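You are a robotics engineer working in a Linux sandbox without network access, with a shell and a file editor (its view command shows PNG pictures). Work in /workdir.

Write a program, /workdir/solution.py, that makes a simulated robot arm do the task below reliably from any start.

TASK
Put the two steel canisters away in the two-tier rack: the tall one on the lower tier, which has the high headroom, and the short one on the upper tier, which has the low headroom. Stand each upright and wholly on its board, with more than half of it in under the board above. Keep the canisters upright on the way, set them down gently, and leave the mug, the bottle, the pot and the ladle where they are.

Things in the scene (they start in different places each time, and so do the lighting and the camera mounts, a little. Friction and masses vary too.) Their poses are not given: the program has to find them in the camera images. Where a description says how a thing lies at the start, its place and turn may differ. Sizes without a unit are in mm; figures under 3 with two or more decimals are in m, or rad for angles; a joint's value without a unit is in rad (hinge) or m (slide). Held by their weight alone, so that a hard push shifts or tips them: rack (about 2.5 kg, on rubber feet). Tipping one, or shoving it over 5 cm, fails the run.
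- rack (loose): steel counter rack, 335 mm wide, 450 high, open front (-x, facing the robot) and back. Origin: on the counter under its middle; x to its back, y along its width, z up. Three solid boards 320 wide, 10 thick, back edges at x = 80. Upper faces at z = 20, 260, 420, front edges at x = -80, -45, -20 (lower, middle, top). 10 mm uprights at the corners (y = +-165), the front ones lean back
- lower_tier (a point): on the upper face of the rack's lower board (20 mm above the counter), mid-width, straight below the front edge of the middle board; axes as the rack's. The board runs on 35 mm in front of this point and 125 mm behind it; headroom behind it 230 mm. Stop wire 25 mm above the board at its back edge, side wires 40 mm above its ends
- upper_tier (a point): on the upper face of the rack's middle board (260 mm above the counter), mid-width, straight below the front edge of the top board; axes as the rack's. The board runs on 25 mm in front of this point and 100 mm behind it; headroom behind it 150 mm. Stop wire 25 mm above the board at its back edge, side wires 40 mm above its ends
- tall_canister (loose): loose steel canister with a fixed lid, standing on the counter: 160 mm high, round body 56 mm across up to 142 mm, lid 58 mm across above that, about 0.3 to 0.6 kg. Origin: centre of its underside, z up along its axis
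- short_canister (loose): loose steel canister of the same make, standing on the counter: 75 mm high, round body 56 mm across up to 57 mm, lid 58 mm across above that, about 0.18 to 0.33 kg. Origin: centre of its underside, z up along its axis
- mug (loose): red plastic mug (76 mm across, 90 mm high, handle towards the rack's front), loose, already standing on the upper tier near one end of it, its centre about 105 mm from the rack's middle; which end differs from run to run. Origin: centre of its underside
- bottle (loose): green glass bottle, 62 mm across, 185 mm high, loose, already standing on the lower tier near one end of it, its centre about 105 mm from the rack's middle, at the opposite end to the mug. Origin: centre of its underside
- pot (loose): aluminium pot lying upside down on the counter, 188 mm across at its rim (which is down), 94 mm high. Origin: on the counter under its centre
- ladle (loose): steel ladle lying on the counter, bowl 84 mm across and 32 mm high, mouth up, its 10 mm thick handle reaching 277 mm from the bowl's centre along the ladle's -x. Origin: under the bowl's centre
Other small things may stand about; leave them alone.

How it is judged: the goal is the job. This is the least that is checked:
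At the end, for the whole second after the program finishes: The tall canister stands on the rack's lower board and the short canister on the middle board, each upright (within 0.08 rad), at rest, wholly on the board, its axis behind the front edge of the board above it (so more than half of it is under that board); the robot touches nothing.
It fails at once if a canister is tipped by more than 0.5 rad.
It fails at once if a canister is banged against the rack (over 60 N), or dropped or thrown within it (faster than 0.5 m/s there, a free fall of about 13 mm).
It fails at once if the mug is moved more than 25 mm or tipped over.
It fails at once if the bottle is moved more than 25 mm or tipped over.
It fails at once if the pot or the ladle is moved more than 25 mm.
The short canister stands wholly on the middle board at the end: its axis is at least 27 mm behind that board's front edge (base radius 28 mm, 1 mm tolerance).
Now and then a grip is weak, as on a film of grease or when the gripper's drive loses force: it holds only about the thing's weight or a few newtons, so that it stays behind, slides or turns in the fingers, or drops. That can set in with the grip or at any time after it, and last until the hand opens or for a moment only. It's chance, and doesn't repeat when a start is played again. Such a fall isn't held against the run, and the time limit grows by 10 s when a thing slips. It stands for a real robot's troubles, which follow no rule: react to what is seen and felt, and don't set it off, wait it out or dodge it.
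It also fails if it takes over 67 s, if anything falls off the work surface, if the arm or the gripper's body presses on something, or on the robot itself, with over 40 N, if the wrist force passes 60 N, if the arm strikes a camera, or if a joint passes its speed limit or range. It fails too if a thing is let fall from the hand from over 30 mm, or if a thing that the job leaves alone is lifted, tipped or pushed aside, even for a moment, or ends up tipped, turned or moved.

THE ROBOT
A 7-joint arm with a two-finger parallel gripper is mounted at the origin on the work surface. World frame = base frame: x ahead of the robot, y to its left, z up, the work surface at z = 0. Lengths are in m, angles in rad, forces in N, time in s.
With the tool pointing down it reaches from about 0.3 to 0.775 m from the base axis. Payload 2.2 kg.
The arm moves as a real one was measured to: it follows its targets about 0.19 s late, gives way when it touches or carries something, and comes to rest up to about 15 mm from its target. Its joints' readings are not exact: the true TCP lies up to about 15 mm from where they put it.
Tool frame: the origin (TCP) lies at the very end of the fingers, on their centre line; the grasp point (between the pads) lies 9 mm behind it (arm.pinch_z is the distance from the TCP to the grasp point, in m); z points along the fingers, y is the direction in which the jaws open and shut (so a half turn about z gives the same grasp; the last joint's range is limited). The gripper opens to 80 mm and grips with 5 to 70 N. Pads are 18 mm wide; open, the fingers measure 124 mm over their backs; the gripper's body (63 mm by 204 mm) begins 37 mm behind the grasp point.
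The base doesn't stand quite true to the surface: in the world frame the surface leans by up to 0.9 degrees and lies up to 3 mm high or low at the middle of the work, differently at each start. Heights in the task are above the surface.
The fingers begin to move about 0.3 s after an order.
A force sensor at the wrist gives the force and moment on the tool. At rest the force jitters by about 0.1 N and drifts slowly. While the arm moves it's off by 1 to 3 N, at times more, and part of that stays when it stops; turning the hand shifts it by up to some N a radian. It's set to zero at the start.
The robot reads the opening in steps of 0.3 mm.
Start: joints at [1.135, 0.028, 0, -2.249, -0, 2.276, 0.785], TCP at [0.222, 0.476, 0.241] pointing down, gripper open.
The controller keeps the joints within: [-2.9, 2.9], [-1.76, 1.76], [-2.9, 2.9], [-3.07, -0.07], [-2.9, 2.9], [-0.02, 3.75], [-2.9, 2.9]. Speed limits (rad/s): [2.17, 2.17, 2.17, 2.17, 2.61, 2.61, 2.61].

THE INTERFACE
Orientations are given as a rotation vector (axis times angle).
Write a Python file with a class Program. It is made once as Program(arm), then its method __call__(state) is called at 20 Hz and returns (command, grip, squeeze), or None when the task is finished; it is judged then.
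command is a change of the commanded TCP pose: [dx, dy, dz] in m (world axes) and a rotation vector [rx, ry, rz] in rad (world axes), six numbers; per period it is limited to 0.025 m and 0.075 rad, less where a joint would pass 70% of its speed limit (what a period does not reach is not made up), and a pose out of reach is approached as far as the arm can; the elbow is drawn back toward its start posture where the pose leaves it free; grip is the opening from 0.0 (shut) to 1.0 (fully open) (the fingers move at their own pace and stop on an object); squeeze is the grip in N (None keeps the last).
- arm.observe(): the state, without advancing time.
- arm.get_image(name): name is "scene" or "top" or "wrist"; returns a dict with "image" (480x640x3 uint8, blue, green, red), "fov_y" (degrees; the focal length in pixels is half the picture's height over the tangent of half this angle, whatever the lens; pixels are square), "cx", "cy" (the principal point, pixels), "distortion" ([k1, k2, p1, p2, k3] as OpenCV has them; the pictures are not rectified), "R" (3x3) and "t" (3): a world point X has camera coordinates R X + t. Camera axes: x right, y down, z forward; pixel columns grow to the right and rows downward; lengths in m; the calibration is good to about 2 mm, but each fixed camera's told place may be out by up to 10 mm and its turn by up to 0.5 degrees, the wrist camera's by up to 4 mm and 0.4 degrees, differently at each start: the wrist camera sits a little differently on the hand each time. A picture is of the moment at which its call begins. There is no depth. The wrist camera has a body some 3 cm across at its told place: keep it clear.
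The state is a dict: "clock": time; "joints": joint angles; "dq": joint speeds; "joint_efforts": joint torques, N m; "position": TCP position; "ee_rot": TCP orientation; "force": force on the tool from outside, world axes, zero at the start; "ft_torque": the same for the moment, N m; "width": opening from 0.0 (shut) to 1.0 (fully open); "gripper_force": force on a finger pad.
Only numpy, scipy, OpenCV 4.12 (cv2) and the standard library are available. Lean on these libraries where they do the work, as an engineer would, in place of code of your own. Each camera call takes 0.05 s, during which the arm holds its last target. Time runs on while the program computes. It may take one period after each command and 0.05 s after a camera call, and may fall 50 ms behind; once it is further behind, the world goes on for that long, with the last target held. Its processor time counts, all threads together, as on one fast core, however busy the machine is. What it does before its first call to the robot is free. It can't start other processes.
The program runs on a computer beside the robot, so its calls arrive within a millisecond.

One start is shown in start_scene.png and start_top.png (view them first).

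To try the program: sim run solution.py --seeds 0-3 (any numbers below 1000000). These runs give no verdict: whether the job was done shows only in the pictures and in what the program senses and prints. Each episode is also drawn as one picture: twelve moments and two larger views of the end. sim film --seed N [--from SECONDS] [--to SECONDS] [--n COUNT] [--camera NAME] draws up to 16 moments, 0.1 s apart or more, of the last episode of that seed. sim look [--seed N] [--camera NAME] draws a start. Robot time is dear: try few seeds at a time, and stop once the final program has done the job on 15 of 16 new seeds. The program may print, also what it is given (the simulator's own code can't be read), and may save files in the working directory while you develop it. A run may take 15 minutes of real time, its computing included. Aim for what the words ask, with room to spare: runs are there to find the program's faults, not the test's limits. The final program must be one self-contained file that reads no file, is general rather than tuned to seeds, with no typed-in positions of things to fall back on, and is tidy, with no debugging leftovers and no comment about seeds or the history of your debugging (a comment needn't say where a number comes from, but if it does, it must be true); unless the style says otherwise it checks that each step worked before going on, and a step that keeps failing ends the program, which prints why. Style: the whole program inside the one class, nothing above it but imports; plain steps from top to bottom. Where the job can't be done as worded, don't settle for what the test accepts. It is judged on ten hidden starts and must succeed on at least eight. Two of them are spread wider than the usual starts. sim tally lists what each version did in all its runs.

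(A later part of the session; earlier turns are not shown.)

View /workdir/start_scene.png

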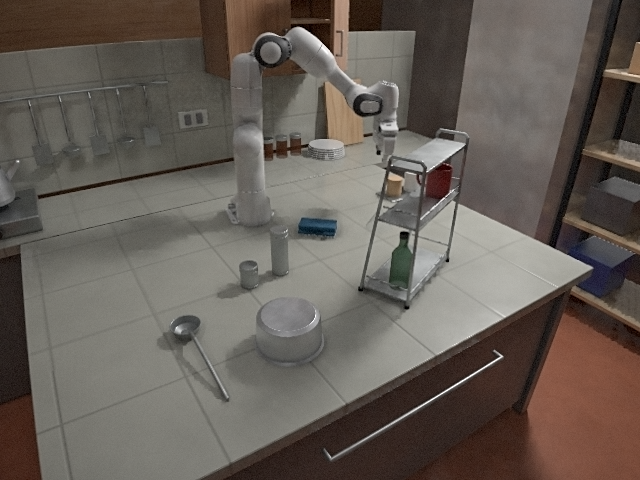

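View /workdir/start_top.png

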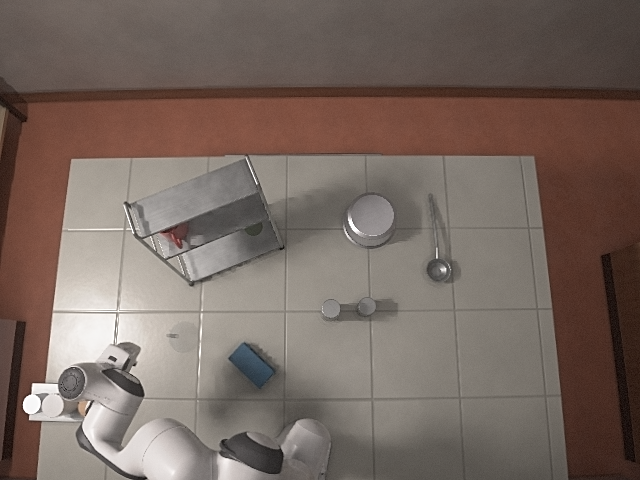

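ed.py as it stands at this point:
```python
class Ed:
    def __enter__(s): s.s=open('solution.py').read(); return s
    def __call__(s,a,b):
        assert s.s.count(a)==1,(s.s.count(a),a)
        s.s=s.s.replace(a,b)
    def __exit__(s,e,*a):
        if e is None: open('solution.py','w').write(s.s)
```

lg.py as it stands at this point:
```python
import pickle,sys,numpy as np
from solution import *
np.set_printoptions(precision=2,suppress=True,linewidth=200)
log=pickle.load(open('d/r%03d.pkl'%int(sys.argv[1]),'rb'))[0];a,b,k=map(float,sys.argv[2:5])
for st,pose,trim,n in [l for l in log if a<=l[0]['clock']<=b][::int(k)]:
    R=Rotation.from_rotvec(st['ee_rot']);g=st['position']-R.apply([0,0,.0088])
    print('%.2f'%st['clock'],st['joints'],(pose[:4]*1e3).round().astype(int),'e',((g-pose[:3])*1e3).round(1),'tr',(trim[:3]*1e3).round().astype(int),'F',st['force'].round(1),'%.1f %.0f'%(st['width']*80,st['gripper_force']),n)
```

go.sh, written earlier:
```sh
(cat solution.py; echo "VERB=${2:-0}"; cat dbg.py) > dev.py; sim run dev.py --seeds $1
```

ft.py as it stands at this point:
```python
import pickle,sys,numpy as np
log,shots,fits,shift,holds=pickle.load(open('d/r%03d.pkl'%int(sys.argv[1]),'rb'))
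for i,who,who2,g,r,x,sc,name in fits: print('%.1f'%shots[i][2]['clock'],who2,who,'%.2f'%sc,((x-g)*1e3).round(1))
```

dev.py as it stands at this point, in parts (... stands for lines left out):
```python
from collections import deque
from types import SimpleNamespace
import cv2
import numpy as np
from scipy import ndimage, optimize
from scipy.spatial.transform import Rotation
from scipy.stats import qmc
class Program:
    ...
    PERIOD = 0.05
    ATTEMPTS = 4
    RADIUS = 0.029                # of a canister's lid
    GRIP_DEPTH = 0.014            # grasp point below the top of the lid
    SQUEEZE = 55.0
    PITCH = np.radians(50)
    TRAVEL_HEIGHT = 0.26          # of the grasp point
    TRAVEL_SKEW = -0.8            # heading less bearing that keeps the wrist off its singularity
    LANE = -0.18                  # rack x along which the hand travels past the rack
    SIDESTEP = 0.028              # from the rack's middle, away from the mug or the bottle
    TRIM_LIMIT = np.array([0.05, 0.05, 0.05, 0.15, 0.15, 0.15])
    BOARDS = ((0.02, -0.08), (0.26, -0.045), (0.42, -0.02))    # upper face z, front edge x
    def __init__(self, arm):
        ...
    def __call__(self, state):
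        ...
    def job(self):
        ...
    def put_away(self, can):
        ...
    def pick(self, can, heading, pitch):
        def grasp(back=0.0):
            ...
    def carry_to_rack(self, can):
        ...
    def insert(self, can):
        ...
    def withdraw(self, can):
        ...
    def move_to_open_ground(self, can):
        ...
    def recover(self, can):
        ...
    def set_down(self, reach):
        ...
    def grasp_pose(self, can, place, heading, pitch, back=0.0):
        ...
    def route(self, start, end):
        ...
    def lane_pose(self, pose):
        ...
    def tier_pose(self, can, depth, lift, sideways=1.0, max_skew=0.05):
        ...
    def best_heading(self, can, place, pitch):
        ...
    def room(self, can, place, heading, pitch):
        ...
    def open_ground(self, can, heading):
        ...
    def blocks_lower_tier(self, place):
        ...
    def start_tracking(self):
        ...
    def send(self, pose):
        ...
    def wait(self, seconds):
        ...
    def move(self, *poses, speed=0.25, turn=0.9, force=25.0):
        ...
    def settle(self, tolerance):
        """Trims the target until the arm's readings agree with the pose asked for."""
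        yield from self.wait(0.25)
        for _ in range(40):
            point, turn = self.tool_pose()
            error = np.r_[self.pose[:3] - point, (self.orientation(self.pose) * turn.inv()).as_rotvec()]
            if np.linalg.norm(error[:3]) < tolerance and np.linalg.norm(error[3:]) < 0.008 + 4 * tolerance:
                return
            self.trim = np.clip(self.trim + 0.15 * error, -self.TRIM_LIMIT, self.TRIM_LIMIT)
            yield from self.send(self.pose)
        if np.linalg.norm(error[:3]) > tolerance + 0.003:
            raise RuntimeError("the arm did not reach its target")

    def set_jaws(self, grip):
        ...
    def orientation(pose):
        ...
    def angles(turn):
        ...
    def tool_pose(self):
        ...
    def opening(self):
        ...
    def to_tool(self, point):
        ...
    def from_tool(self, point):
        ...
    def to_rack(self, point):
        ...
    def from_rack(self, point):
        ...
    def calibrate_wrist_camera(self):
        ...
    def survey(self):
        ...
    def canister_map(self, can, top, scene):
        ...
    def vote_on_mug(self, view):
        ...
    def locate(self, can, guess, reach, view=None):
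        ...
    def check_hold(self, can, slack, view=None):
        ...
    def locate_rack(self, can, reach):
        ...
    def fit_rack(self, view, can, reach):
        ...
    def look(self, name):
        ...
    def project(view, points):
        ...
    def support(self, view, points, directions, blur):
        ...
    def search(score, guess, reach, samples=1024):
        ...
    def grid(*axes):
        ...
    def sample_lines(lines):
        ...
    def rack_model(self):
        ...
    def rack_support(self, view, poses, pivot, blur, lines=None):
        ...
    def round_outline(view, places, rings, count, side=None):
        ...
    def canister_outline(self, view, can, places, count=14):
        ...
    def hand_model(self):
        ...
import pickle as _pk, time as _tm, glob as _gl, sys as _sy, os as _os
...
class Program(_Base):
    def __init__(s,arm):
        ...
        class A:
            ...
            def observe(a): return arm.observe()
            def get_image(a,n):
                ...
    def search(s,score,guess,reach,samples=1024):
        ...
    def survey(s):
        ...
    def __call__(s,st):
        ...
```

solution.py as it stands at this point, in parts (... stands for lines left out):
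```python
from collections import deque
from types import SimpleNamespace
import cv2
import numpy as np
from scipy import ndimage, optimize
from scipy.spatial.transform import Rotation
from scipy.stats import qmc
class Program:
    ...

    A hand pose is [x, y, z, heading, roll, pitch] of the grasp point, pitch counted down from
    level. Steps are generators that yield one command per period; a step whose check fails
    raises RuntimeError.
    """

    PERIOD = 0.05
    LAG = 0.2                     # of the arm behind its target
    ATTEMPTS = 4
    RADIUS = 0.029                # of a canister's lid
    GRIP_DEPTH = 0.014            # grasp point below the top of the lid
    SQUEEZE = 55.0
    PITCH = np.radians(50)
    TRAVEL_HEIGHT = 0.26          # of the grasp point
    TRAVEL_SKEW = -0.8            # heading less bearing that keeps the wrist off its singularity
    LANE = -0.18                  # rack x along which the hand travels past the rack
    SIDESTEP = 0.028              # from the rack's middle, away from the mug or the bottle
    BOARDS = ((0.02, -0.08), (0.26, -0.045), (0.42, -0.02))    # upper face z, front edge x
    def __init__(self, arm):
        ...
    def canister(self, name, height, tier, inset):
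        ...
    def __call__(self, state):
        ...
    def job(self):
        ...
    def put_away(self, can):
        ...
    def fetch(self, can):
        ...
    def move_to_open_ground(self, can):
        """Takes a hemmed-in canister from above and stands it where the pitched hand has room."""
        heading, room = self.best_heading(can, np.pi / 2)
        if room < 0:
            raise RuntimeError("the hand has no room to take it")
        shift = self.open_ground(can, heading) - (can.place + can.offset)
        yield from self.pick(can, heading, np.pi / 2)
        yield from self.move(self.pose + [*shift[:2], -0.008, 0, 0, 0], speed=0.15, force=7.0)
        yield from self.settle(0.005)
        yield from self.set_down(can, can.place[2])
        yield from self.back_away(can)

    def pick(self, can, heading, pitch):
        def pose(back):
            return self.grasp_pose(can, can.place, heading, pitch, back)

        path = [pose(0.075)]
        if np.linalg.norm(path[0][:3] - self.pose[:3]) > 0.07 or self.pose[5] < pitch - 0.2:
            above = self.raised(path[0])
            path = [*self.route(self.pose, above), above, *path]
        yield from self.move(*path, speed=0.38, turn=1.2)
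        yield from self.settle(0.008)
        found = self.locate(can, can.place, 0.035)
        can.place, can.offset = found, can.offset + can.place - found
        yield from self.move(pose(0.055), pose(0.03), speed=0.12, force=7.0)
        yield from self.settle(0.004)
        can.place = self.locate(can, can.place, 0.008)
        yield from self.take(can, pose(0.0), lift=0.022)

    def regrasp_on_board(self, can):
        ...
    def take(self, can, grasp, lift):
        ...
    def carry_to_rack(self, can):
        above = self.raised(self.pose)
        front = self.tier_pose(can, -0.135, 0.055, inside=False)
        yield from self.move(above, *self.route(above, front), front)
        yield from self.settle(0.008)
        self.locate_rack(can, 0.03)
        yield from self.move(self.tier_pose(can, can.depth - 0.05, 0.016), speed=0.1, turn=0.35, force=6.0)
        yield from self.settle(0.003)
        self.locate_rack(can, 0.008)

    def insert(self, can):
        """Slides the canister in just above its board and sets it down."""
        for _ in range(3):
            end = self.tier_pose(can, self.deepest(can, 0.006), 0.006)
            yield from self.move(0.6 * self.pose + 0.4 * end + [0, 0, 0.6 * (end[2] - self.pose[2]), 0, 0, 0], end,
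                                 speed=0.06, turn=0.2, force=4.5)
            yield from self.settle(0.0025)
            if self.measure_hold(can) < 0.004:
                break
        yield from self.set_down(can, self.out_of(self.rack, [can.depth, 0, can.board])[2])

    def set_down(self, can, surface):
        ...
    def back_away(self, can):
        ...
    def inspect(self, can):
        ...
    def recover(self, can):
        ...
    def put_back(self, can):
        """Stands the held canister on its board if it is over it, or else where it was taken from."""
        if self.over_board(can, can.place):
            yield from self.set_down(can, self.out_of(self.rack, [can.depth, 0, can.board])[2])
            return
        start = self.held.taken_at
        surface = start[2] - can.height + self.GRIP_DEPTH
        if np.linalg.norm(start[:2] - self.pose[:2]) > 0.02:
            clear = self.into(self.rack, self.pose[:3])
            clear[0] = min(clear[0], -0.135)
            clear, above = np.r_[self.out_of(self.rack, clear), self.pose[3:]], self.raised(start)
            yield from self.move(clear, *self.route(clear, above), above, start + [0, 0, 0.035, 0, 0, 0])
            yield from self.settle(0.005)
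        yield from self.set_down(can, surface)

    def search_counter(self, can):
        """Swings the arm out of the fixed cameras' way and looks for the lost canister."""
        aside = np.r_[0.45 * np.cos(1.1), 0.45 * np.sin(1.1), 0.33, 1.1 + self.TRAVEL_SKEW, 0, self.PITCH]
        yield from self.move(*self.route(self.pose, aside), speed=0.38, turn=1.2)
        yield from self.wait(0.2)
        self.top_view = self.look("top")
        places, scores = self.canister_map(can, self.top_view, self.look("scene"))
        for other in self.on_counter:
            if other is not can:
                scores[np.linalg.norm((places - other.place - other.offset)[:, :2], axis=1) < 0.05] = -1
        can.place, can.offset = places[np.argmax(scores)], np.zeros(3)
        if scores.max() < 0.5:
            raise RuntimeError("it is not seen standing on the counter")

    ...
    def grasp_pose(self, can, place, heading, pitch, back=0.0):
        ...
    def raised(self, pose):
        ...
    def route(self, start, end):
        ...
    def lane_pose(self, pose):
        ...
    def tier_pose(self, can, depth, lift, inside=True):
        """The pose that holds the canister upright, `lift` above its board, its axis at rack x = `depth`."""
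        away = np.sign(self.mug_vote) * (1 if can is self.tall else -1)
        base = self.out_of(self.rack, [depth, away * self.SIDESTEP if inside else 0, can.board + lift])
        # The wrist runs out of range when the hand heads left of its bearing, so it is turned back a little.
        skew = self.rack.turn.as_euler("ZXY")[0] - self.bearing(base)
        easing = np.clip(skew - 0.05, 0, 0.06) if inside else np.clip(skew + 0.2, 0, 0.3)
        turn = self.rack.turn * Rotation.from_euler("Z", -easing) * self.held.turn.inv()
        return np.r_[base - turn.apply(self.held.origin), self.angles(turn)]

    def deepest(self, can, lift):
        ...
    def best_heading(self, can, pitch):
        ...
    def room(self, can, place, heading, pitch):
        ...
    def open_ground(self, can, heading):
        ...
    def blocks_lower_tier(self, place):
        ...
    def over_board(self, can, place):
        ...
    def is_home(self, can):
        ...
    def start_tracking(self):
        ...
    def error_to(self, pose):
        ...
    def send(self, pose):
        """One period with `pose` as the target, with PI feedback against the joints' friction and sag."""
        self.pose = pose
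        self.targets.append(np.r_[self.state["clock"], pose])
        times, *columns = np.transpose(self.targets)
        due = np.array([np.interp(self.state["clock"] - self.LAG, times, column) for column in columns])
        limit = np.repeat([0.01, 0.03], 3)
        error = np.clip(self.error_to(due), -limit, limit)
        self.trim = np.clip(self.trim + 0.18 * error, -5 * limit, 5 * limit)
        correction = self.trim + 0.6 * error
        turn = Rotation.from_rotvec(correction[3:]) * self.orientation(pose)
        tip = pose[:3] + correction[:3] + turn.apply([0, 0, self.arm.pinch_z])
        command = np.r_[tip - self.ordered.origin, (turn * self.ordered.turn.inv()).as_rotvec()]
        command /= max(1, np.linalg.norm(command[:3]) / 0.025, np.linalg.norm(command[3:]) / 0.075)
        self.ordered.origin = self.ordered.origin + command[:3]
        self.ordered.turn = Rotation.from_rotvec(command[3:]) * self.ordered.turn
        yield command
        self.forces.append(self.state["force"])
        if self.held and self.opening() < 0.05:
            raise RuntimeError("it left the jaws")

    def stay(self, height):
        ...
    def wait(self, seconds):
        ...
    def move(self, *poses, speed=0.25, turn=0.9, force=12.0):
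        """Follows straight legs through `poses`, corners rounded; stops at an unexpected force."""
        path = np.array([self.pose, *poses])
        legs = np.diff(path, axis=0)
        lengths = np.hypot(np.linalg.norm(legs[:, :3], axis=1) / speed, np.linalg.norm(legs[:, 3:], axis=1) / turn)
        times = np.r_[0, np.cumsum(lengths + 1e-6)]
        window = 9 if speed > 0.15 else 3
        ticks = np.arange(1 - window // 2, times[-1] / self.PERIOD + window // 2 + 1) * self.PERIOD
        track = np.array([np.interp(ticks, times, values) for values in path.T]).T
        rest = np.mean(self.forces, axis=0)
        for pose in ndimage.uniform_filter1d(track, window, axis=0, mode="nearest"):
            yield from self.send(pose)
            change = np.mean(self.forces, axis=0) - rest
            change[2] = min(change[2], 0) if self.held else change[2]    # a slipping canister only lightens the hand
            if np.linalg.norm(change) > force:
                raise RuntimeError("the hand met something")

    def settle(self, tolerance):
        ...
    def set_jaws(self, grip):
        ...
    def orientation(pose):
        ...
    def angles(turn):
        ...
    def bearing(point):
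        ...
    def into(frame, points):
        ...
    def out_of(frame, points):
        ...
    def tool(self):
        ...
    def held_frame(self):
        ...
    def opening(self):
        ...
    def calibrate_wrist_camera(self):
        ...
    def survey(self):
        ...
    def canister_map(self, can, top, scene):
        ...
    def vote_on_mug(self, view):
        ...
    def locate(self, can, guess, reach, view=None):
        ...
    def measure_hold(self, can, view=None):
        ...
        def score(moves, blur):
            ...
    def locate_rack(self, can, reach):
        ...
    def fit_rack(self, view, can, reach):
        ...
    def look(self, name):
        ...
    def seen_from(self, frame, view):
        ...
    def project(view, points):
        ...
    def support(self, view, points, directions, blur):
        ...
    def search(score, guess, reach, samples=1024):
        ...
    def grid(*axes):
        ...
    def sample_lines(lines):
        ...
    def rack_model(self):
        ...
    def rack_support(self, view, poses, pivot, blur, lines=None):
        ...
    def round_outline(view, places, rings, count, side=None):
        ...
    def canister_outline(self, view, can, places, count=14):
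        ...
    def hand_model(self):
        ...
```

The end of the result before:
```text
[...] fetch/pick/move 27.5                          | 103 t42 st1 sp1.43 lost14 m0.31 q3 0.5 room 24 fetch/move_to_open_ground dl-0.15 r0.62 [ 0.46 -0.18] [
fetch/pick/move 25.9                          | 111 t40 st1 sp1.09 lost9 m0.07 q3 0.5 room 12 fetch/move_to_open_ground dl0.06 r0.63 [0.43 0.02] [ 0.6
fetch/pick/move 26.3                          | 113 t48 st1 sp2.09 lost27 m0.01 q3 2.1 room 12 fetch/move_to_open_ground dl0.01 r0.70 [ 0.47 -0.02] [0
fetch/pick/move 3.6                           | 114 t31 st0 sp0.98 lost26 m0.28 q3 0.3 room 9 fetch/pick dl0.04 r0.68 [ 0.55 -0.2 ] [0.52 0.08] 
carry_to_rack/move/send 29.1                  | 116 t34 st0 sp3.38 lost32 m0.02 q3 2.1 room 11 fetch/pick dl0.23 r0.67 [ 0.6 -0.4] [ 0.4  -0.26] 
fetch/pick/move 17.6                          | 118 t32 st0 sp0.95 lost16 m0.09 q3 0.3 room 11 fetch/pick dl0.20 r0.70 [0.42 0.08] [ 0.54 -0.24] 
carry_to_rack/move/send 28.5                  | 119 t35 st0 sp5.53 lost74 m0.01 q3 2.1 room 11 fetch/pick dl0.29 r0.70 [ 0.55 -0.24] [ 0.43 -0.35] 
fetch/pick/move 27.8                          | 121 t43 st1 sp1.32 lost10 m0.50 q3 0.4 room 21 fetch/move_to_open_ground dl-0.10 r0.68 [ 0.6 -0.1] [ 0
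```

```bash
cd /workdir; python3 - <<'E'
from ed import Ed
with Ed() as rep:
  rep('''        for pose in ndimage.uniform_filter1d(track, window, axis=0, mode="nearest"):
            yield from self.send(pose)
''','''        track = ndimage.uniform_filter1d(track, window, axis=0, mode="nearest")
        progress, pace = -1.0, 1.0
        while progress < len(track) - 1:
            hurried = np.max(np.abs(self.state["dq"]) / self.SPEED_LIMITS) > 0.5
            pace = max(0.85 * pace, 0.3) if hurried else min(pace + 0.08, 1.0)
            progress += pace
            yield from self.send(np.array([np.interp(progress, range(len(track)), values) for values in track.T]))
''')
  rep('''corners rounded; stops at an unexpected force."""''','''corners rounded, slowing down when a joint gets fast."""''')
  rep('''    ATTEMPTS = 4''','''    SPEED_LIMITS = np.array([2.17] * 4 + [2.61] * 3)
    ATTEMPTS = 4''')
  rep('-5 * limit, 5 * limit','-8 * limit, 8 * limit')
  rep("np.clip(skew + 0.2, 0, 0.3)","np.clip(skew + 0.2, 0, 0.4)")
  rep("speed=0.38, turn=1.2)\n        yield from self.settle","speed=0.35, turn=1.1)\n        yield from self.settle")
  rep("speed=0.38, turn=1.2)","speed=0.35, turn=1.1)")
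d=open('fake.py').read()
d=d.replace("joints=q,","joints=q,dq=(Q[-1]-Q[-2])*20 if len(Q)>1 else 0*q,")
open('fake.py','w').write(d)
E
export OMP_NUM_THREADS=1; python3 fake.py "[2,3,4,6,14,15,100,101,103,111,113,114,116,118,119,121]" 2>&1 | cut -c1-150; bash go.sh 1-3 0
```

```text
back_away/move/send 32.8                      | 2 t34 st0 sp0.74 lost0 m0.28 q3 0.4 room 11 fetch/pick dl0.09 r0.66 [ 0.56 -0.28] [ 0.45 -0.25] 
back_away/move/send 30.4                      | 3 t32 st0 sp0.76 lost1 m0.19 q3 0.4 room 11 fetch/pick dl0.10 r0.65 [ 0.51 -0.17] [ 0.47 -0.07] 
back_away/move/send 33.5                      | 4 t35 st0 sp0.74 lost1 m0.16 q3 0.5 room 11 fetch/pick dl0.16 r0.65 [ 0.56 -0.34] [ 0.59 -0.15] 
fetch/pick/move 26.8                          | 6 t42 st1 sp0.78 lost1 m0.35 q3 0.3 room 15 fetch/move_to_open_ground dl0.01 r0.70 [ 0.52 -0.06] [ 0.5
fetch/pick/move 18.4                          | 14 t33 st0 sp0.89 lost6 m0.31 q3 0.3 room 17 fetch/pick dl0.05 r0.70 [ 0.53 -0.06] [ 0.55 -0.17] 
fetch/pick/move 18.4                          | 15 t33 st0 sp0.86 lost6 m0.37 q3 0.3 room 27 fetch/pick dl-0.19 r0.72 [ 0.46 -0.07] [ 0.5  -0.18] 
carry_to_rack/move/send 26.8                  | 100 t32 st0 sp1.86 lost16 m0.01 q3 0.5 room 11 fetch/pick dl0.22 r0.71 [0.48 0.06] [ 0.59 -0.05] 
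fetch/pick/move 25.3                          | 101 t40 st1 sp0.86 lost3 m0.32 q3 0.3 room 7 fetch/move_to_open_ground dl0.00 r0.69 [0.46 0.04] [ 0.6 
fetch/pick/move 28.7                          | 103 t43 st1 sp0.78 lost0 m0.31 q3 0.4 room 24 fetch/move_to_open_ground dl-0.15 r0.62 [ 0.46 -0.18] [ 
fetch/pick/move 26.4                          | 111 t41 st1 sp0.83 lost2 m0.07 q3 0.4 room 12 fetch/move_to_open_ground dl0.06 r0.63 [0.43 0.02] [ 0.6
fetch/pick/move 26.9                          | 113 t41 st1 sp1.20 lost6 m0.01 q3 1.9 room 12 fetch/move_to_open_ground dl0.01 r0.70 [ 0.47 -0.02] [0.
fetch/pick/move 3.7                           | 114 t32 st0 sp0.84 lost5 m0.28 q3 0.3 room 9 fetch/pick dl0.04 r0.68 [ 0.55 -0.2 ] [0.52 0.08] 
carry_to_rack/move/send 29.9                  | 116 t35 st0 sp3.73 lost33 m0.02 q3 2.1 room 11 fetch/pick dl0.23 r0.67 [ 0.6 -0.4] [ 0.4  -0.26] 
fetch/pick/move 18.0                          | 118 t33 st0 sp0.86 lost5 m0.10 q3 0.3 room 11 fetch/pick dl0.20 r0.70 [0.42 0.08] [ 0.54 -0.24] 
carry_to_rack/move/send 29.5                  | 119 t35 st0 sp5.53 lost27 m0.01 q3 0.9 room 11 fetch/pick dl0.29 r0.70 [ 0.55 -0.24] [ 0.43 -0.35] 
fetch/pick/move 28.6                          | 121 t43 st1 sp0.74 lost0 m0.50 q3 0.4 room 21 fetch/move_to_open_ground dl-0.10 r0.68 [ 0.6 -0.1] [ 0.
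seed 1: ran (39.68 s, 0.82 s of it while the program computed)
  peaks (forces smoothed over 0.04 s; joint_speed as a share of its limit): {'wrist_N': 7.42, 'joint_speed': 0.62}
  printed:
    rack [0.645 0.229 0.   ] 0.37 tall [ 0.49  -0.185] short [ 0.525 -0.01 ] pot [ 0.686 -0.16 ] vote -1.99
    19.8 s, tall canister: stands 18 mm behind the edge above.
    38.3 s, short canister: stands 17 mm behind the edge above.
    Both canisters are put away.
    log r009 q5min -2.18 q6max 3.25 q4min -2.63 q7min -2.49 |q3| 0.42 vote -3.8
seed 2: ran (52.37 s, 1.27 s of it while the program computed)
  peaks (forces smoothed over 0.04 s; joint_speed as a share of its limit): {'wrist_N': 5.06, 'joint_speed': 0.61}
  printed:
    rack [0.672 0.261 0.   ] 0.12 tall [ 0.52 -0.12] short [ 0.585 -0.26 ] pot [ 0.71 -0.16] vote -0.80
    18.2 s, tall canister: stands 14 mm behind the edge above.
    50.9 s, short canister: stands 16 mm behind the edge above.
    Both canisters are put away.
    log r010 q5min -1.77 q6max 3.13 q4min -2.55 q7min -1.68 |q3| 0.40 vote -2.6
seed 3: ran (40.6 s, 1.25 s of it while the program computed)
  peaks (forces smoothed over 0.04 s; joint_speed as a share of its limit): {'wrist_N': 6.85, 'joint_speed': 0.52}
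  printed:
    rack [0.668 0.205 0.   ] 0.27 tall [ 0.52  -0.325] short [ 0.535 -0.15 ] pot [ 0.718 -0.192] vote -0.86
    20.6 s, tall canister: stands 14 mm behind the edge above.
    39.2 s, short canister: stands 17 mm behind the edge above.
    Both canisters are put away.
    log r008 q5min -2.05 q6max 3.16 q4min -2.53 q7min -2.05 |q3| 0.54 vote -2.8
seed 1 drawn, picture: /workdir/pics/film_20_1.png
seed 2 drawn, picture: /workdir/pics/film_20_2.png
seed 3 drawn, picture: /workdir/pics/film_20_3.png
3 run
```

```bash
cd /workdir; cat > ph.py <<'E'
import pickle,sys,itertools
log=pickle.load(open('d/r%03d.pkl'%int(sys.argv[1]),'rb'))[0]
key=lambda l:l[3].replace('/wait','').replace('fetch/','').replace('move_to_open_ground','stage')
g=[(k,list(v)[0][0]['clock']) for k,v in itertools.groupby(log,key)]
print('; '.join('%s %.1f'%(k,b-a) for (k,a),(_,b) in zip(g,g[1:])))
E
python3 ph.py 10; python3 ph.py 9; python3 ft.py 9; python3 lg.py 9 13 19 2
```

View /workdir/pics/film_20_2.png

```text
pick/move 3.6; pick/settle 0.4; pick/move 0.6; pick/settle 0.9; pick/take/move 0.5; pick/take/settle 1.2; pick/take/set_jaws 0.7; pick/take/move 0.4; pick/take 0.3; carry_to_rack/move 3.1; carry_to_rack/settle 0.2; carry_to_rack/move 1.0; carry_to_rack/settle 0.8; insert/move 1.1; insert/settle 0.9; insert/set_down 0.8; insert/set_down/set_jaws 0.6; back_away/move 0.8; back_away 0.3; stage/pick/move 3.7; stage/pick/settle 0.5; stage/pick/move 0.6; stage/pick/settle 0.9; stage/pick/take/move 0.6; stage/pick/take/settle 1.5; stage/pick/take/set_jaws 0.7; stage/pick/take/move 0.4; stage/pick/take 0.3; stage/move 1.5; stage/settle 0.8; stage/set_down 1.2; stage/set_down/set_jaws 0.7; stage/back_away/move 0.7; stage/back_away 0.3; pick/move 1.8; pick/settle 0.2; pick/move 0.5; pick/settle 0.8; pick/take/move 0.6; pick/take/settle 1.0; pick/take/set_jaws 0.7; pick/take/move 0.4; pick/take 0.3; carry_to_rack/move 4.5; carry_to_rack/settle 0.2; carry_to_rack/move 1.2; carry_to_rack/settle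 1.0; insert/move 1.1; insert/settle 1.5; insert/set_down 0.9; insert/set_down/set_jaws 0.6; back_away/move 0.7; back_away 0.3
pick/move 3.4; pick/settle 0.4; pick/move 0.7; pick/settle 0.9; pick/take/move 0.5; pick/take/settle 1.2; pick/take/set_jaws 0.7; pick/take/move 0.4; pick/take 0.3; carry_to_rack/move 3.2; carry_to_rack/settle 0.4; carry_to_rack/move 1.3; carry_to_rack/settle 1.0; insert/move 1.1; insert/settle 1.1; insert/set_down 1.0; insert/set_down/set_jaws 0.6; back_away/move 1.1; back_away 0.3; pick/move 2.3; pick/settle 0.4; pick/move 0.7; pick/settle 0.8; pick/take/move 0.5; pick/take/settle 1.0; pick/take/set_jaws 0.7; pick/take/move 0.4; pick/take 0.3; carry_to_rack/move 3.2; carry_to_rack/settle 0.2; carry_to_rack/move 1.6; carry_to_rack/settle 1.1; insert/move 1.0; insert/settle 1.4; insert/set_down 0.8; insert/set_down/set_jaws 0.6; back_away/move 1.2; back_away 0.3
0.0 job calibrate_wrist_camera 0.63 [-1.8 -2.3  0.6]
0.1 survey survey 0.32 [  5.4   9.5   0.    0.    0.  -26.6]
3.8 pick locate 0.56 [ 12.2 -21.2   5.7]
5.4 pick locate 0.50 [-2.5  0.8 -0.8]
7.8 take measure_hold 0.44 [-0.1 -1.   7.7  0. ]
8.5 take measure_hold 0.44 [-0.6  0.4  8.9  0. ]
12.2 locate_rack measure_hold 0.43 [-0.4  0.3  7.8  0. ]
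12.2 locate_rack fit_rack 0.20 [ 11.5 -19.3   3.  -20.4   5.7  19.7]
14.6 locate_rack measure_hold 0.43 [-0.3  0.1  8.2  0. ]
14.6 locate_rack fit_rack 0.17 [-1.6 -2.5 -2.3  0.3  3.9  5.7]
16.7 insert measure_hold 0.43 [ 0.3 -0.1  7.8  0. ]
17.7 set_down measure_hold 0.42 [-2.  -0.1  8.5  0. ]
19.8 inspect locate 0.45 [6.7 4.6 0.8]
19.8 inspect fit_rack 0.14 [ 2.   1.3  1.2  4.5 -2.2  1. ]
22.5 pick locate 0.50 [ 11.3 -19.3   4. ]
24.0 pick locate 0.51 [-2.3 -0.4 -0.1]
26.2 take measure_hold 0.51 [-1.4 -1.   8.7  0. ]
26.9 take measure_hold 0.55 [-0.  0.  8.  0.]
30.3 locate_rack measure_hold 0.49 [ 0.  -0.1  7.9  0. ]
30.3 locate_rack fit_rack 0.29 [ 1.7 -1.   4.1 -4.5 -3.9 -3.3]
32.9 locate_rack measure_hold 0.50 [0.1 0.2 7.8 0. ]
32.9 locate_rack fit_rack 0.18 [ 0.7  1.8  0.9 -3.5  2.5 -6.4]
35.3 insert measure_hold 0.43 [0.  0.  7.9 0. ]
36.1 set_down measure_hold 0.46 [-0.1 -0.   8.1  0. ]
38.3 inspect locate 0.48 [ 2.  1. -1.]
38.3 inspect fit_rack 0.26 [-0.2 -2.4 -0.9  4.  -1.9  6.9]
13.01 [ 0.    0.2   0.14 -2.24 -1.91  3.16 -0.53] [566 167 198 264] e [-19.4  -0.1  11.3] tr [12  2  7] F [-1.   0.3 -4.3] 56.3 55 carry_to_rack/move
13.11 [-0.02  0.25  0.16 -2.2  -1.93  3.18 -0.53] [573 165 194 283] e [-14.7   1.1   9. ] tr [13  4  6] F [-0.4  1.9 -4.7] 56.3 55 carry_to_rack/move
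13.21 [-0.05  0.29  0.18 -2.16 -1.94  3.19 -0.55] [580 162 191 303] e [-12.5   4.1   5.8] tr [12  4  6] F [-0.1  1.8 -4.6] 56.3 55 carry_to_rack/move
13.31 [-0.09  0.32  0.21 -2.13 -1.94  3.2  -0.59] [588 160 187 322] e [-12.8   6.8   3.2] tr [11  4  7] F [-0.1  2.5 -5.8] 56.3 55 carry_to_rack/move
13.41 [-0.12  0.35  0.23 -2.11 -1.94  3.21 -0.63] [592 159 185 335] e [-11.5   6.5   1.5] tr [11  3  9] F [-1.1  1.7 -6. ] 56.3 55 carry_to_rack/move
13.51 [-0.15  0.37  0.25 -2.09 -1.94  3.22 -0.67] [593 159 185 336] e [-5.8  2.3 -0.1] tr [11  2 10] F [-1.1  1.7 -5.3] 56.3 55 carry_to_rack/settle/wait
13.61 [-0.18  0.39  0.27 -2.07 -1.92  3.22 -0.72] [593 159 185 336] e [ 0.3 -2.4 -0.6] tr [11  3 10] F [-0.3  0.6 -5.5] 56.3 55 carry_to_rack/settle/wait
13.71 [-0.21  0.4   0.29 -2.07 -1.9   3.22 -0.76] [593 159 185 336] e [ 4.  -4.3 -1. ] tr [10  4 10] F [-0.2  0.8 -5.5] 56.3 55 carry_to_rack/settle
13.81 [-0.23  0.41  0.32 -2.07 -1.89  3.22 -0.78] [593 159 185 336] e [ 4.5 -2.  -1.2] tr [ 8  5 11] F [-0.4  0.8 -5.9] 56.3 55 carry_to_rack/settle
13.91 [-0.25  0.41  0.35 -2.07 -1.88  3.22 -0.78] [593 159 185 336] e [ 3.8  2.6 -0.3] tr [ 7  5 11] F [-0.7  1.5 -5.6] 56.3 55 carry_to_rack/settle
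14.01 [-0.27  0.41  0.37 -2.07 -1.88  3.21 -0.79] [593 159 185 336] e [3.2 5.8 0.9] tr [ 6  3 11] F [-0.8  2.  -5.1] 56.3 55 carry_to_rack/settle
14.11 [-0.28  0.41  0.38 -2.07 -1.88  3.2  -0.79] [593 159 185 336] e [3.3 5.5 0.6] tr [ 5  1 11] F [-0.7  1.8 -4.9] 56.3 55 carry_to_rack/settle
14.21 [-0.29  0.41  0.39 -2.08 -1.87  3.19 -0.8 ] [593 159 185 336] e [ 3.1  2.9 -1.1] tr [ 4 -1 11] F [-0.7  1.6 -5. ] 56.3 55 carry_to_rack/settle
14.31 [-0.3   0.41  0.4  -2.09 -1.87  3.19 -0.8 ] [593 159 185 336] e [ 2.3  0.1 -2.6] tr [ 3 -1 12] F [-0.9  1.3 -5.5] 56.3 55 carry_to_rack/settle
14.41 [-0.31  0.41  0.4  -2.09 -1.86  3.19 -0.81] [593 159 185 336] e [ 1.6 -1.1 -3.2] tr [ 2  0 13] F [-1.2  1.3 -5.6] 56.3 55 carry_to_rack/settle
14.51 [-0.31  0.41  0.41 -2.09 -1.86  3.18 -0.81] [593 159 185 336] e [ 1.4 -0.6 -2.9] tr [ 1  0 14] F [-1.   1.6 -5.7] 56.3 55 carry_to_rack/settle
14.74 [-0.32  0.41  0.42 -2.09 -1.86  3.17 -0.81] [595 159 183 336] e [-1.2  1.8  1.3] tr [ 1 -1 14] F [-0.9  1.5 -5. ] 56.3 55 insert/move
14.84 [-0.32  0.41  0.42 -2.1  -1.86  3.17 -0.81] [600 161 180 337] e [-6.   0.3  5.3] tr [ 1 -2 14] F [-1.   1.8 -4.9] 56.3 55 insert/move
14.94 [-0.32  0.41  0.42 -2.1  -1.85  3.17 -0.82] [604 163 177 337] e [-9.9 -2.5  8.4] tr [ 1 -2 13] F [-1.5  1.6 -5.5] 56.3 55 insert/move
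15.04 [-0.32  0.41  0.42 -2.1  -1.85  3.16 -0.83] [609 165 173 338] e [-13.3  -5.8  10.9] tr [ 3 -1 12] F [-0.6  1.2 -5. ] 56.3 55 insert/move
15.14 [-0.32  0.41  0.42 -2.09 -1.84  3.15 -0.84] [614 166 172 339] e [-17.5  -8.3  10. ] tr [ 5  0 10] F [-1.5  1.  -4.8] 56.3 55 insert/move
15.24 [-0.32  0.43  0.42 -2.08 -1.82  3.15 -0.86] [620 168 172 339] e [-19.7  -9.7   6.3] tr [8 2 8] F [-1.5  1.2 -5.6] 56.3 55 insert/move
15.34 [-0.31  0.46  0.42 -2.06 -1.79  3.15 -0.89] [626 170 172 340] e [-18.2  -8.8   2.7] tr [11  4  7] F [-1.2  0.7 -6. ] 56.3 55 insert/move
15.44 [-0.3   0.49  0.42 -2.04 -1.75  3.14 -0.94] [631 173 172 341] e [-14.7  -5.9   0. ] tr [12  5  7] F [-0.6  1.2 -4.9] 56.3 55 insert/move
15.54 [-0.29  0.51  0.41 -2.01 -1.7   3.14 -0.98] [636 174 172 341] e [-11.   -2.9  -1.8] tr [13  5  7] F [-0.8  1.8 -5.6] 56.3 55 insert/move
15.64 [-0.27  0.53  0.4  -1.99 -1.65  3.14 -1.03] [638 175 172 342] e [-5.7 -0.3 -2.6] tr [12  4  8] F [-0.9  1.7 -5.8] 56.3 55 insert/move
15.74 [-0.26  0.53  0.39 -1.98 -1.61  3.14 -1.08] [638 175 172 342] e [-0.5  1.2 -2.4] tr [12  3  9] F [-0.5  2.3 -5.7] 56.3 55 insert/settle/wait
15.84 [-0.24  0.54  0.38 -1.98 -1.58  3.14 -1.1 ] [638 175 172 342] e [ 2.4  0.9 -2.2] tr [11  3 10] F [-0.7  1.4 -5.4] 56.3 55 insert/settle
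15.94 [-0.23  0.54  0.36 -1.98 -1.56  3.14 -1.11] [638 175 172 342] e [ 3.7  0.1 -3. ] tr [10  3 11] F [-0.5  1.4 -5.1] 56.3 55 insert/settle
16.04 [-0.22  0.54  0.35 -1.98 -1.56  3.14 -1.12] [638 175 172 342] e [ 4.1 -0.3 -4.8] tr [ 8  3 13] F [-1.   1.3 -5.6] 56.3 55 insert/settle
16.14 [-0.2   0.53  0.33 -1.98 -1.55  3.15 -1.12] [638 175 172 342] e [ 4.1  0.1 -4.7] tr [ 7  3 14] F [-0.9  1.3 -5.5] 56.3 55 insert/settle
16.24 [-0.19  0.53  0.31 -1.98 -1.55  3.16 -1.12] [638 175 172 342] e [ 3.8  0.9 -3.9] tr [ 5  3 16] F [-1.2  1.8 -5.2] 56.3 55 insert/settle
16.34 [-0.17  0.53  0.3  -1.98 -1.54  3.17 -1.12] [638 175 172 342] e [ 3.8  1.2 -2.5] tr [ 4  2 17] F [-1.   1.5 -5.3] 56.3 55 insert/settle
16.44 [-0.16  0.52  0.28 -1.98 -1.54  3.18 -1.12] [638 175 172 342] e [ 4.2  0.8 -0.9] tr [ 3  2 17] F [-0.9  1.5 -5.3] 56.3 55 insert/settle
16.54 [-0.14  0.52  0.26 -1.98 -1.53  3.19 -1.12] [638 175 172 342] e [4.4 0.2 0. ] tr [ 1  2 17] F [-0.9  1.4 -5. ] 56.3 55 insert/settle
16.64 [-0.13  0.51  0.24 -1.98 -1.52  3.2  -1.12] [638 175 172 342] e [ 3.5 -0.   0.1] tr [ 0  2 17] F [-0.5  1.5 -5.2] 56.3 55 insert/settle
16.74 [-0.11  0.51  0.23 -1.99 -1.52  3.2  -1.12] [638 175 171 342] e [1.9 0.2 0.5] tr [-1  2 17] F [-0.9  1.8 -5.1] 56.3 55 insert/set_down
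16.89 [-0.09  0.5   0.2  -1.99 -1.51  3.21 -1.12] [638 175 169 342] e [0.1 0.6 1.8] tr [-1  1 18] F [-0.7  1.7 -5.3] 56.3 55 insert/set_down
16.99 [-0.07  0.5   0.18 -1.99 -1.51  3.22 -1.12] [638 175 167 342] e [-0.3  0.3  3.3] tr [-1  1 18] F [-1.   1.6 -5.1] 56.3 55 insert/set_down
17.09 [-0.05  0.5   0.16 -1.99 -1.51  3.23 -1.11] [638 175 166 342] e [-0.7 -0.7  4.1] tr [-1  1 17] F [-0.9  1.4 -5.2] 56.3 55 insert/set_down
17.19 [-0.03  0.5   0.13 -1.99 -1.51  3.24 -1.09] [638 175 164 342] e [-1.9 -1.7  3.9] tr [ 0  2 17] F [-0.5  1.9 -5.7] 56.3 55 insert/set_down
17.29 [-0.01  0.5   0.11 -1.99 -1.54  3.25 -1.05] [638 175 162 342] e [-3.1 -1.5  5. ] tr [ 1  3 17] F [-0.7  1.1 -3.8] 56.3 55 insert/set_down
17.39 [ 0.    0.5   0.1  -1.98 -1.59  3.25 -1.  ] [638 175 160 342] e [-3.5 -0.7  7. ] tr [ 2  3 16] F [-0.5  1.1 -5.6] 56.3 55 insert/set_down
17.49 [ 0.01  0.5   0.09 -1.97 -1.62  3.25 -0.96] [638 175 158 342] e [-4.3  0.2  8.7] tr [ 3  3 14] F [-1.   1.8 -3.6] 56.3 55 insert/set_down
17.59 [ 0.01  0.5   0.1  -1.96 -1.65  3.25 -0.94] [638 175 157 342] e [-3.6  0.2 10.4] tr [ 5  3 12] F [-1.1  1.6 -2.3] 56.3 55 insert/set_down
17.69 [-0.    0.51  0.1  -1.95 -1.67  3.25 -0.92] [638 175 155 342] e [-2.2  0.8 12. ] tr [6 3 9] F [-1.4  1.4 -0.3] 56.3 55 insert/set_down
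17.84 [-0.03  0.52  0.13 -1.93 -1.71  3.25 -0.9 ] [637 176 166 342] e [1.6 0.2 0.7] tr [5 3 9] F [-1.8  1.4  3.3] 56.3 55 insert/set_down/set_jaws/wait
17.94 [-0.04  0.53  0.14 -1.93 -1.71  3.25 -0.9 ] [637 176 166 342] e [ 3.1 -0.5  0.7] tr [4 3 9] F [-2.   1.1  0.1] 56.3 55 insert/set_down/set_jaws/wait
18.04 [-0.04  0.53  0.14 -1.93 -1.67  3.25 -0.93] [637 176 166 342] e [ 4.6 -0.   0.6] tr [3 3 8] F [-1.5  1.4  0.3] 56.3 55 insert/set_down/set_jaws/wait
18.14 [-0.04  0.53  0.14 -1.94 -1.64  3.25 -0.97] [637 176 166 342] e [5.1 0.5 0.6] tr [1 3 8] F [-0.5  1.4  0.2] 58.6 0 insert/set_down/set_jaws/wait
18.24 [-0.04  0.53  0.14 -1.94 -1.62  3.25 -0.99] [637 176 166 342] e [ 4.3  1.6 -0.3] tr [-1  2  8] F [-0.5  1.5  0.6] 67.1 0 insert/set_down/set_jaws/wait
18.34 [-0.04  0.53  0.14 -1.95 -1.61  3.25 -1.  ] [637 176 166 342] e [ 2.7  2.9 -1.8] tr [-2  1  9] F [-0.6  1.7  0.4] 76.7 0 insert/set_down/set_jaws/wait
18.44 [-0.03  0.53  0.14 -1.95 -1.61  3.25 -1.  ] [631 174 168 342] e [ 7.8  5.7 -5.6] tr [-2  0 10] F [-1.   1.8  0.4] 79.7 0 back_away/move
18.54 [-0.02  0.53  0.13 -1.95 -1.6   3.25 -1.  ] [619 169 172 337] e [ 18.9   9.5 -10.5] tr [-3 -1 11] F [-0.8  1.8  0.2] 80.0 0 back_away/move
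18.64 [-0.02  0.52  0.12 -1.96 -1.61  3.25 -0.99] [611 166 175 307] e [ 24.2  10.1 -12.5] tr [-4 -2 13] F [0.3 1.4 0.2] 80.0 0 back_away/move
18.74 [-0.02  0.49  0.12 -1.98 -1.66  3.25 -0.94] [605 163 178 263] e [ 23.    9.5 -12. ] tr [-7 -3 15] F [-0.7  1.1  0. ] 80.0 0 back_away/move
18.84 [-0.02  0.46  0.12 -2.01 -1.72  3.24 -0.86] [599 161 180 220] e [19.4  8.4 -9.4] tr [-10  -4  17] F [-0.8  1.8  0.2] 80.0 0 back_away/move
18.94 [-0.03  0.42  0.13 -2.05 -1.77  3.21 -0.78] [593 158 182 176] e [15.9  6.5 -5.6] tr [-12  -5  18] F [-0.8  1.   0.2] 80.0 0 back_away/move
```

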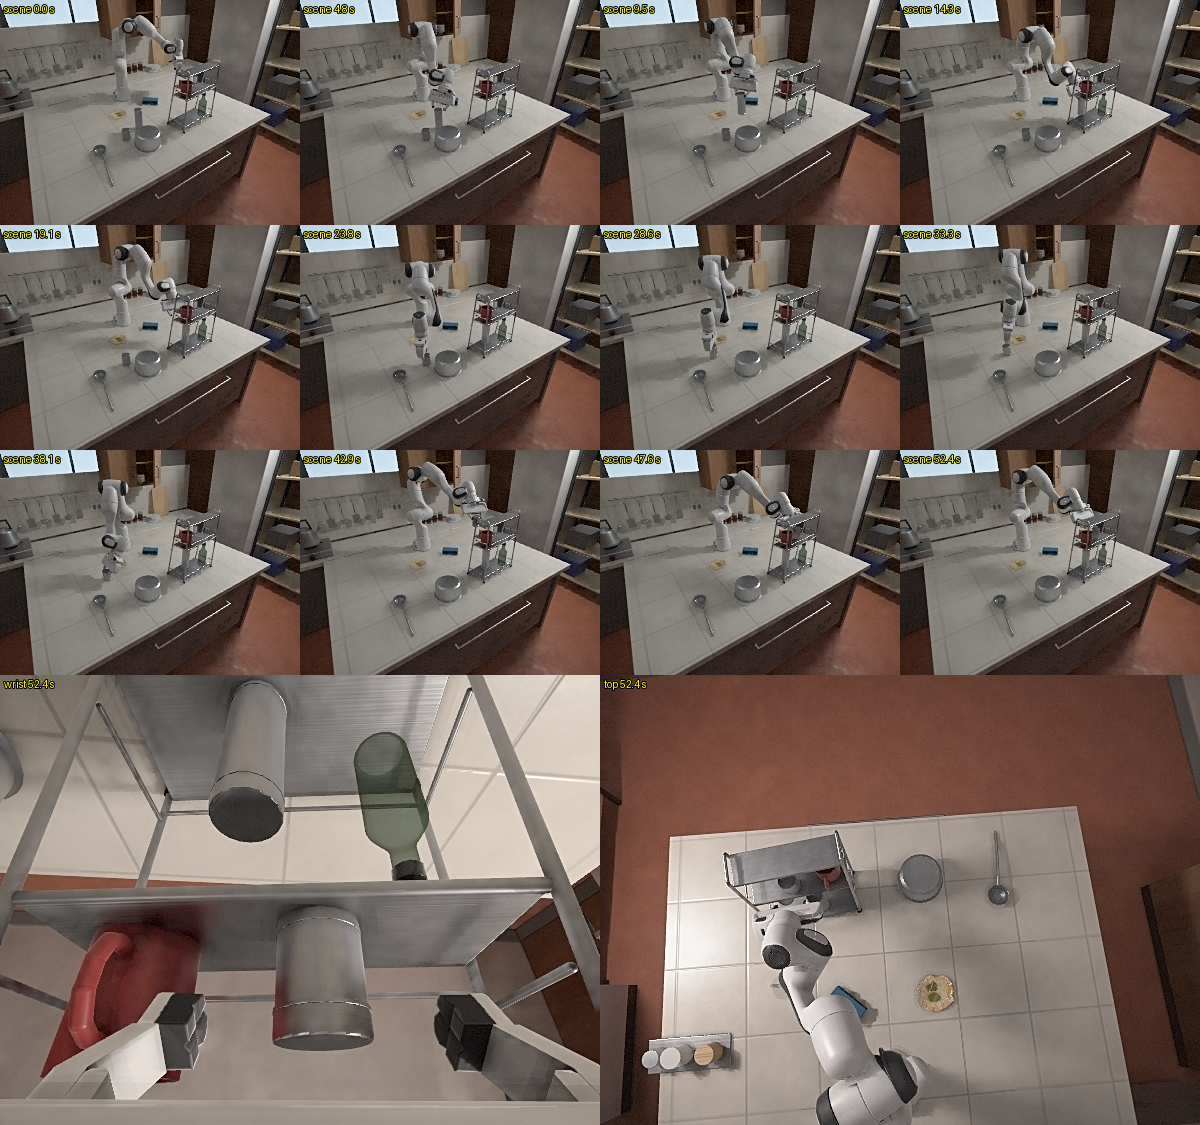

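```bash
cd /workdir; python3 - <<'E'
from ed import Ed
with Ed() as rep:
  rep('LAG = 0.2                     # of the arm behind its target','LAG = 0.25                    # how far behind its target the arm is allowed to run')
  rep('0.18 * error','0.15 * error')
  rep('''            yield from self.settle(0.0025)
            if self.measure''','''            yield from self.settle(0.003)
            if self.measure''')
  rep('''        yield from self.settle(0.003)
        self.locate_rack(can, 0.008)''','''        yield from self.settle(0.005)
        self.locate_rack(can, 0.008)''')
E
bash go.sh 7-14 0 | grep -v drawn
```

```text
seed 7: ran (44.49 s, 1.09 s of it while the program computed)
  peaks (forces smoothed over 0.04 s; joint_speed as a share of its limit): {'wrist_N': 5.77, 'joint_speed': 0.53}
  printed:
    rack [0.658 0.22  0.   ] 0.17 tall [ 0.555 -0.18 ] short [ 0.59 -0.27] pot [ 0.734 -0.192] vote -0.40
    15.6 s, tall canister: stands 16 mm behind the edge above.
    43.1 s, short canister: stands 22 mm behind the edge above.
    Both canisters are put away.
    log r014 q5min -1.94 q6max 3.11 q4min -2.53 q7min -1.78 |q3| 0.43 vote -4.9
seed 8: ran (33.29 s, 1.44 s of it while the program computed)
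  peaks (forces smoothed over 0.04 s; joint_speed as a share of its limit): {'wrist_N': 5.61, 'joint_speed': 0.53}
  printed:
    rack [0.616 0.231 0.   ] 0.33 tall [ 0.425 -0.045] short [ 0.365 -0.29 ] pot [ 0.67  -0.248] vote 0.14
    15.0 s, tall canister: stands 18 mm behind the edge above.
    31.8 s, short canister: stands 20 mm behind the edge above.
    Both canisters are put away.
    log r013 q5min -2.13 q6max 3.10 q4min -2.86 q7min -2.47 |q3| 0.42 vote 4.9
seed 9: ran (34.19 s, 1.19 s of it while the program computed)
  peaks (forces smoothed over 0.04 s; joint_speed as a share of its limit): {'wrist_N': 4.52, 'joint_speed': 0.53}
  printed:
    rack [0.707 0.102 0.   ] 0.32 tall [ 0.595 -0.105] short [ 0.45 -0.22] pot [ 0.742 -0.2  ] vote 1.54
    17.6 s, tall canister: stands 20 mm behind the edge above.
    32.8 s, short canister: stands 23 mm behind the edge above.
    Both canisters are put away.
    log r012 q5min -1.95 q6max 3.23 q4min -2.64 q7min -2.88 |q3| 0.50 vote 3.2
seed 10: ran (33.79 s, 1.39 s of it while the program computed)
  peaks (forces smoothed over 0.04 s; joint_speed as a share of its limit): {'wrist_N': 6.21, 'joint_speed': 0.49}
  printed:
    rack [0.667 0.089 0.   ] 0.13 tall [ 0.4  -0.13] short [ 0.5   -0.375] pot [ 0.726 -0.224] vote 0.00
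    15.5 s, tall canister: stands 19 mm behind the edge above.
    32.4 s, short canister: stands 22 mm behind the edge above.
    Both canisters are put away.
    log r011 q5min -2.09 q6max 3.18 q4min -2.88 q7min -2.26 |q3| 0.45 vote -3.3
seed 11: ran (47.52 s, 1.42 s of it while the program computed)
  peaks (forces smoothed over 0.04 s; joint_speed as a share of its limit): {'wrist_N': 4.81, 'joint_speed': 0.48}
  printed:
    rack [0.613 0.287 0.   ] 0.11 tall [ 0.435 -0.205] short [ 0.35 -0.33] pot [ 0.726 -0.2  ] vote 1.48
    15.9 s, tall canister: stands 16 mm behind the edge above.
    22.8 s, short canister: it left the jaws.
    46.1 s, short canister: stands 23 mm behind the edge above.
    Both canisters are put away.
    log r018 q5min -1.85 q6max 2.97 q4min -2.79 q7min -1.51 |q3| 0.51 vote 5.6
seed 12: ran (33.63 s, 1.18 s of it while the program computed)
  peaks (forces smoothed over 0.04 s; joint_speed as a share of its limit): {'wrist_N': 4.8, 'joint_speed': 0.64}
  printed:
    rack [0.593 0.155 0.   ] 0.15 tall [ 0.52  -0.205] short [ 0.41  -0.195] pot [ 0.718 -0.152] vote -1.27
    16.9 s, tall canister: stands 17 mm behind the edge above.
    32.1 s, short canister: stands 17 mm behind the edge above.
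    Both canisters are put away.
    log r015 q5min -2.50 q6max 3.13 q4min -2.79 q7min -1.74 |q3| 0.72 vote -5.4
seed 13: ran (31.69 s, 1.39 s of it while the program computed)
  peaks (forces smoothed over 0.04 s; joint_speed as a share of its limit): {'wrist_N': 4.63, 'joint_speed': 0.55}
  printed:
    rack [0.618 0.234 0.   ] 0.18 tall [ 0.48 -0.01] short [ 0.375 -0.23 ] pot [ 0.686 -0.168] vote -1.48
    14.7 s, tall canister: stands 16 mm behind the edge above.
    30.3 s, short canister: stands 23 mm behind the edge above.
    Both canisters are put away.
    log r016 q5min -2.09 q6max 3.10 q4min -2.82 q7min -1.78 |q3| 0.35 vote -4.5
seed 14: ran (32.83 s, 0.93 s of it while the program computed)
  peaks (forces smoothed over 0.04 s; joint_speed as a share of its limit): {'wrist_N': 4.54, 'joint_speed': 0.64}
  printed:
    rack [0.691 0.138 0.   ] 0.38 tall [ 0.445 -0.18 ] short [ 0.555 -0.035] pot [ 0.742 -0.192] vote 0.28
    17.2 s, short canister: stands 21 mm behind the edge above.
    31.4 s, tall canister: stands 16 mm behind the edge above.
    Both canisters are put away.
    log r017 q5min -2.35 q6max 3.17 q4min -2.70 q7min -2.88 |q3| 0.52 vote 2.7
8 run
```

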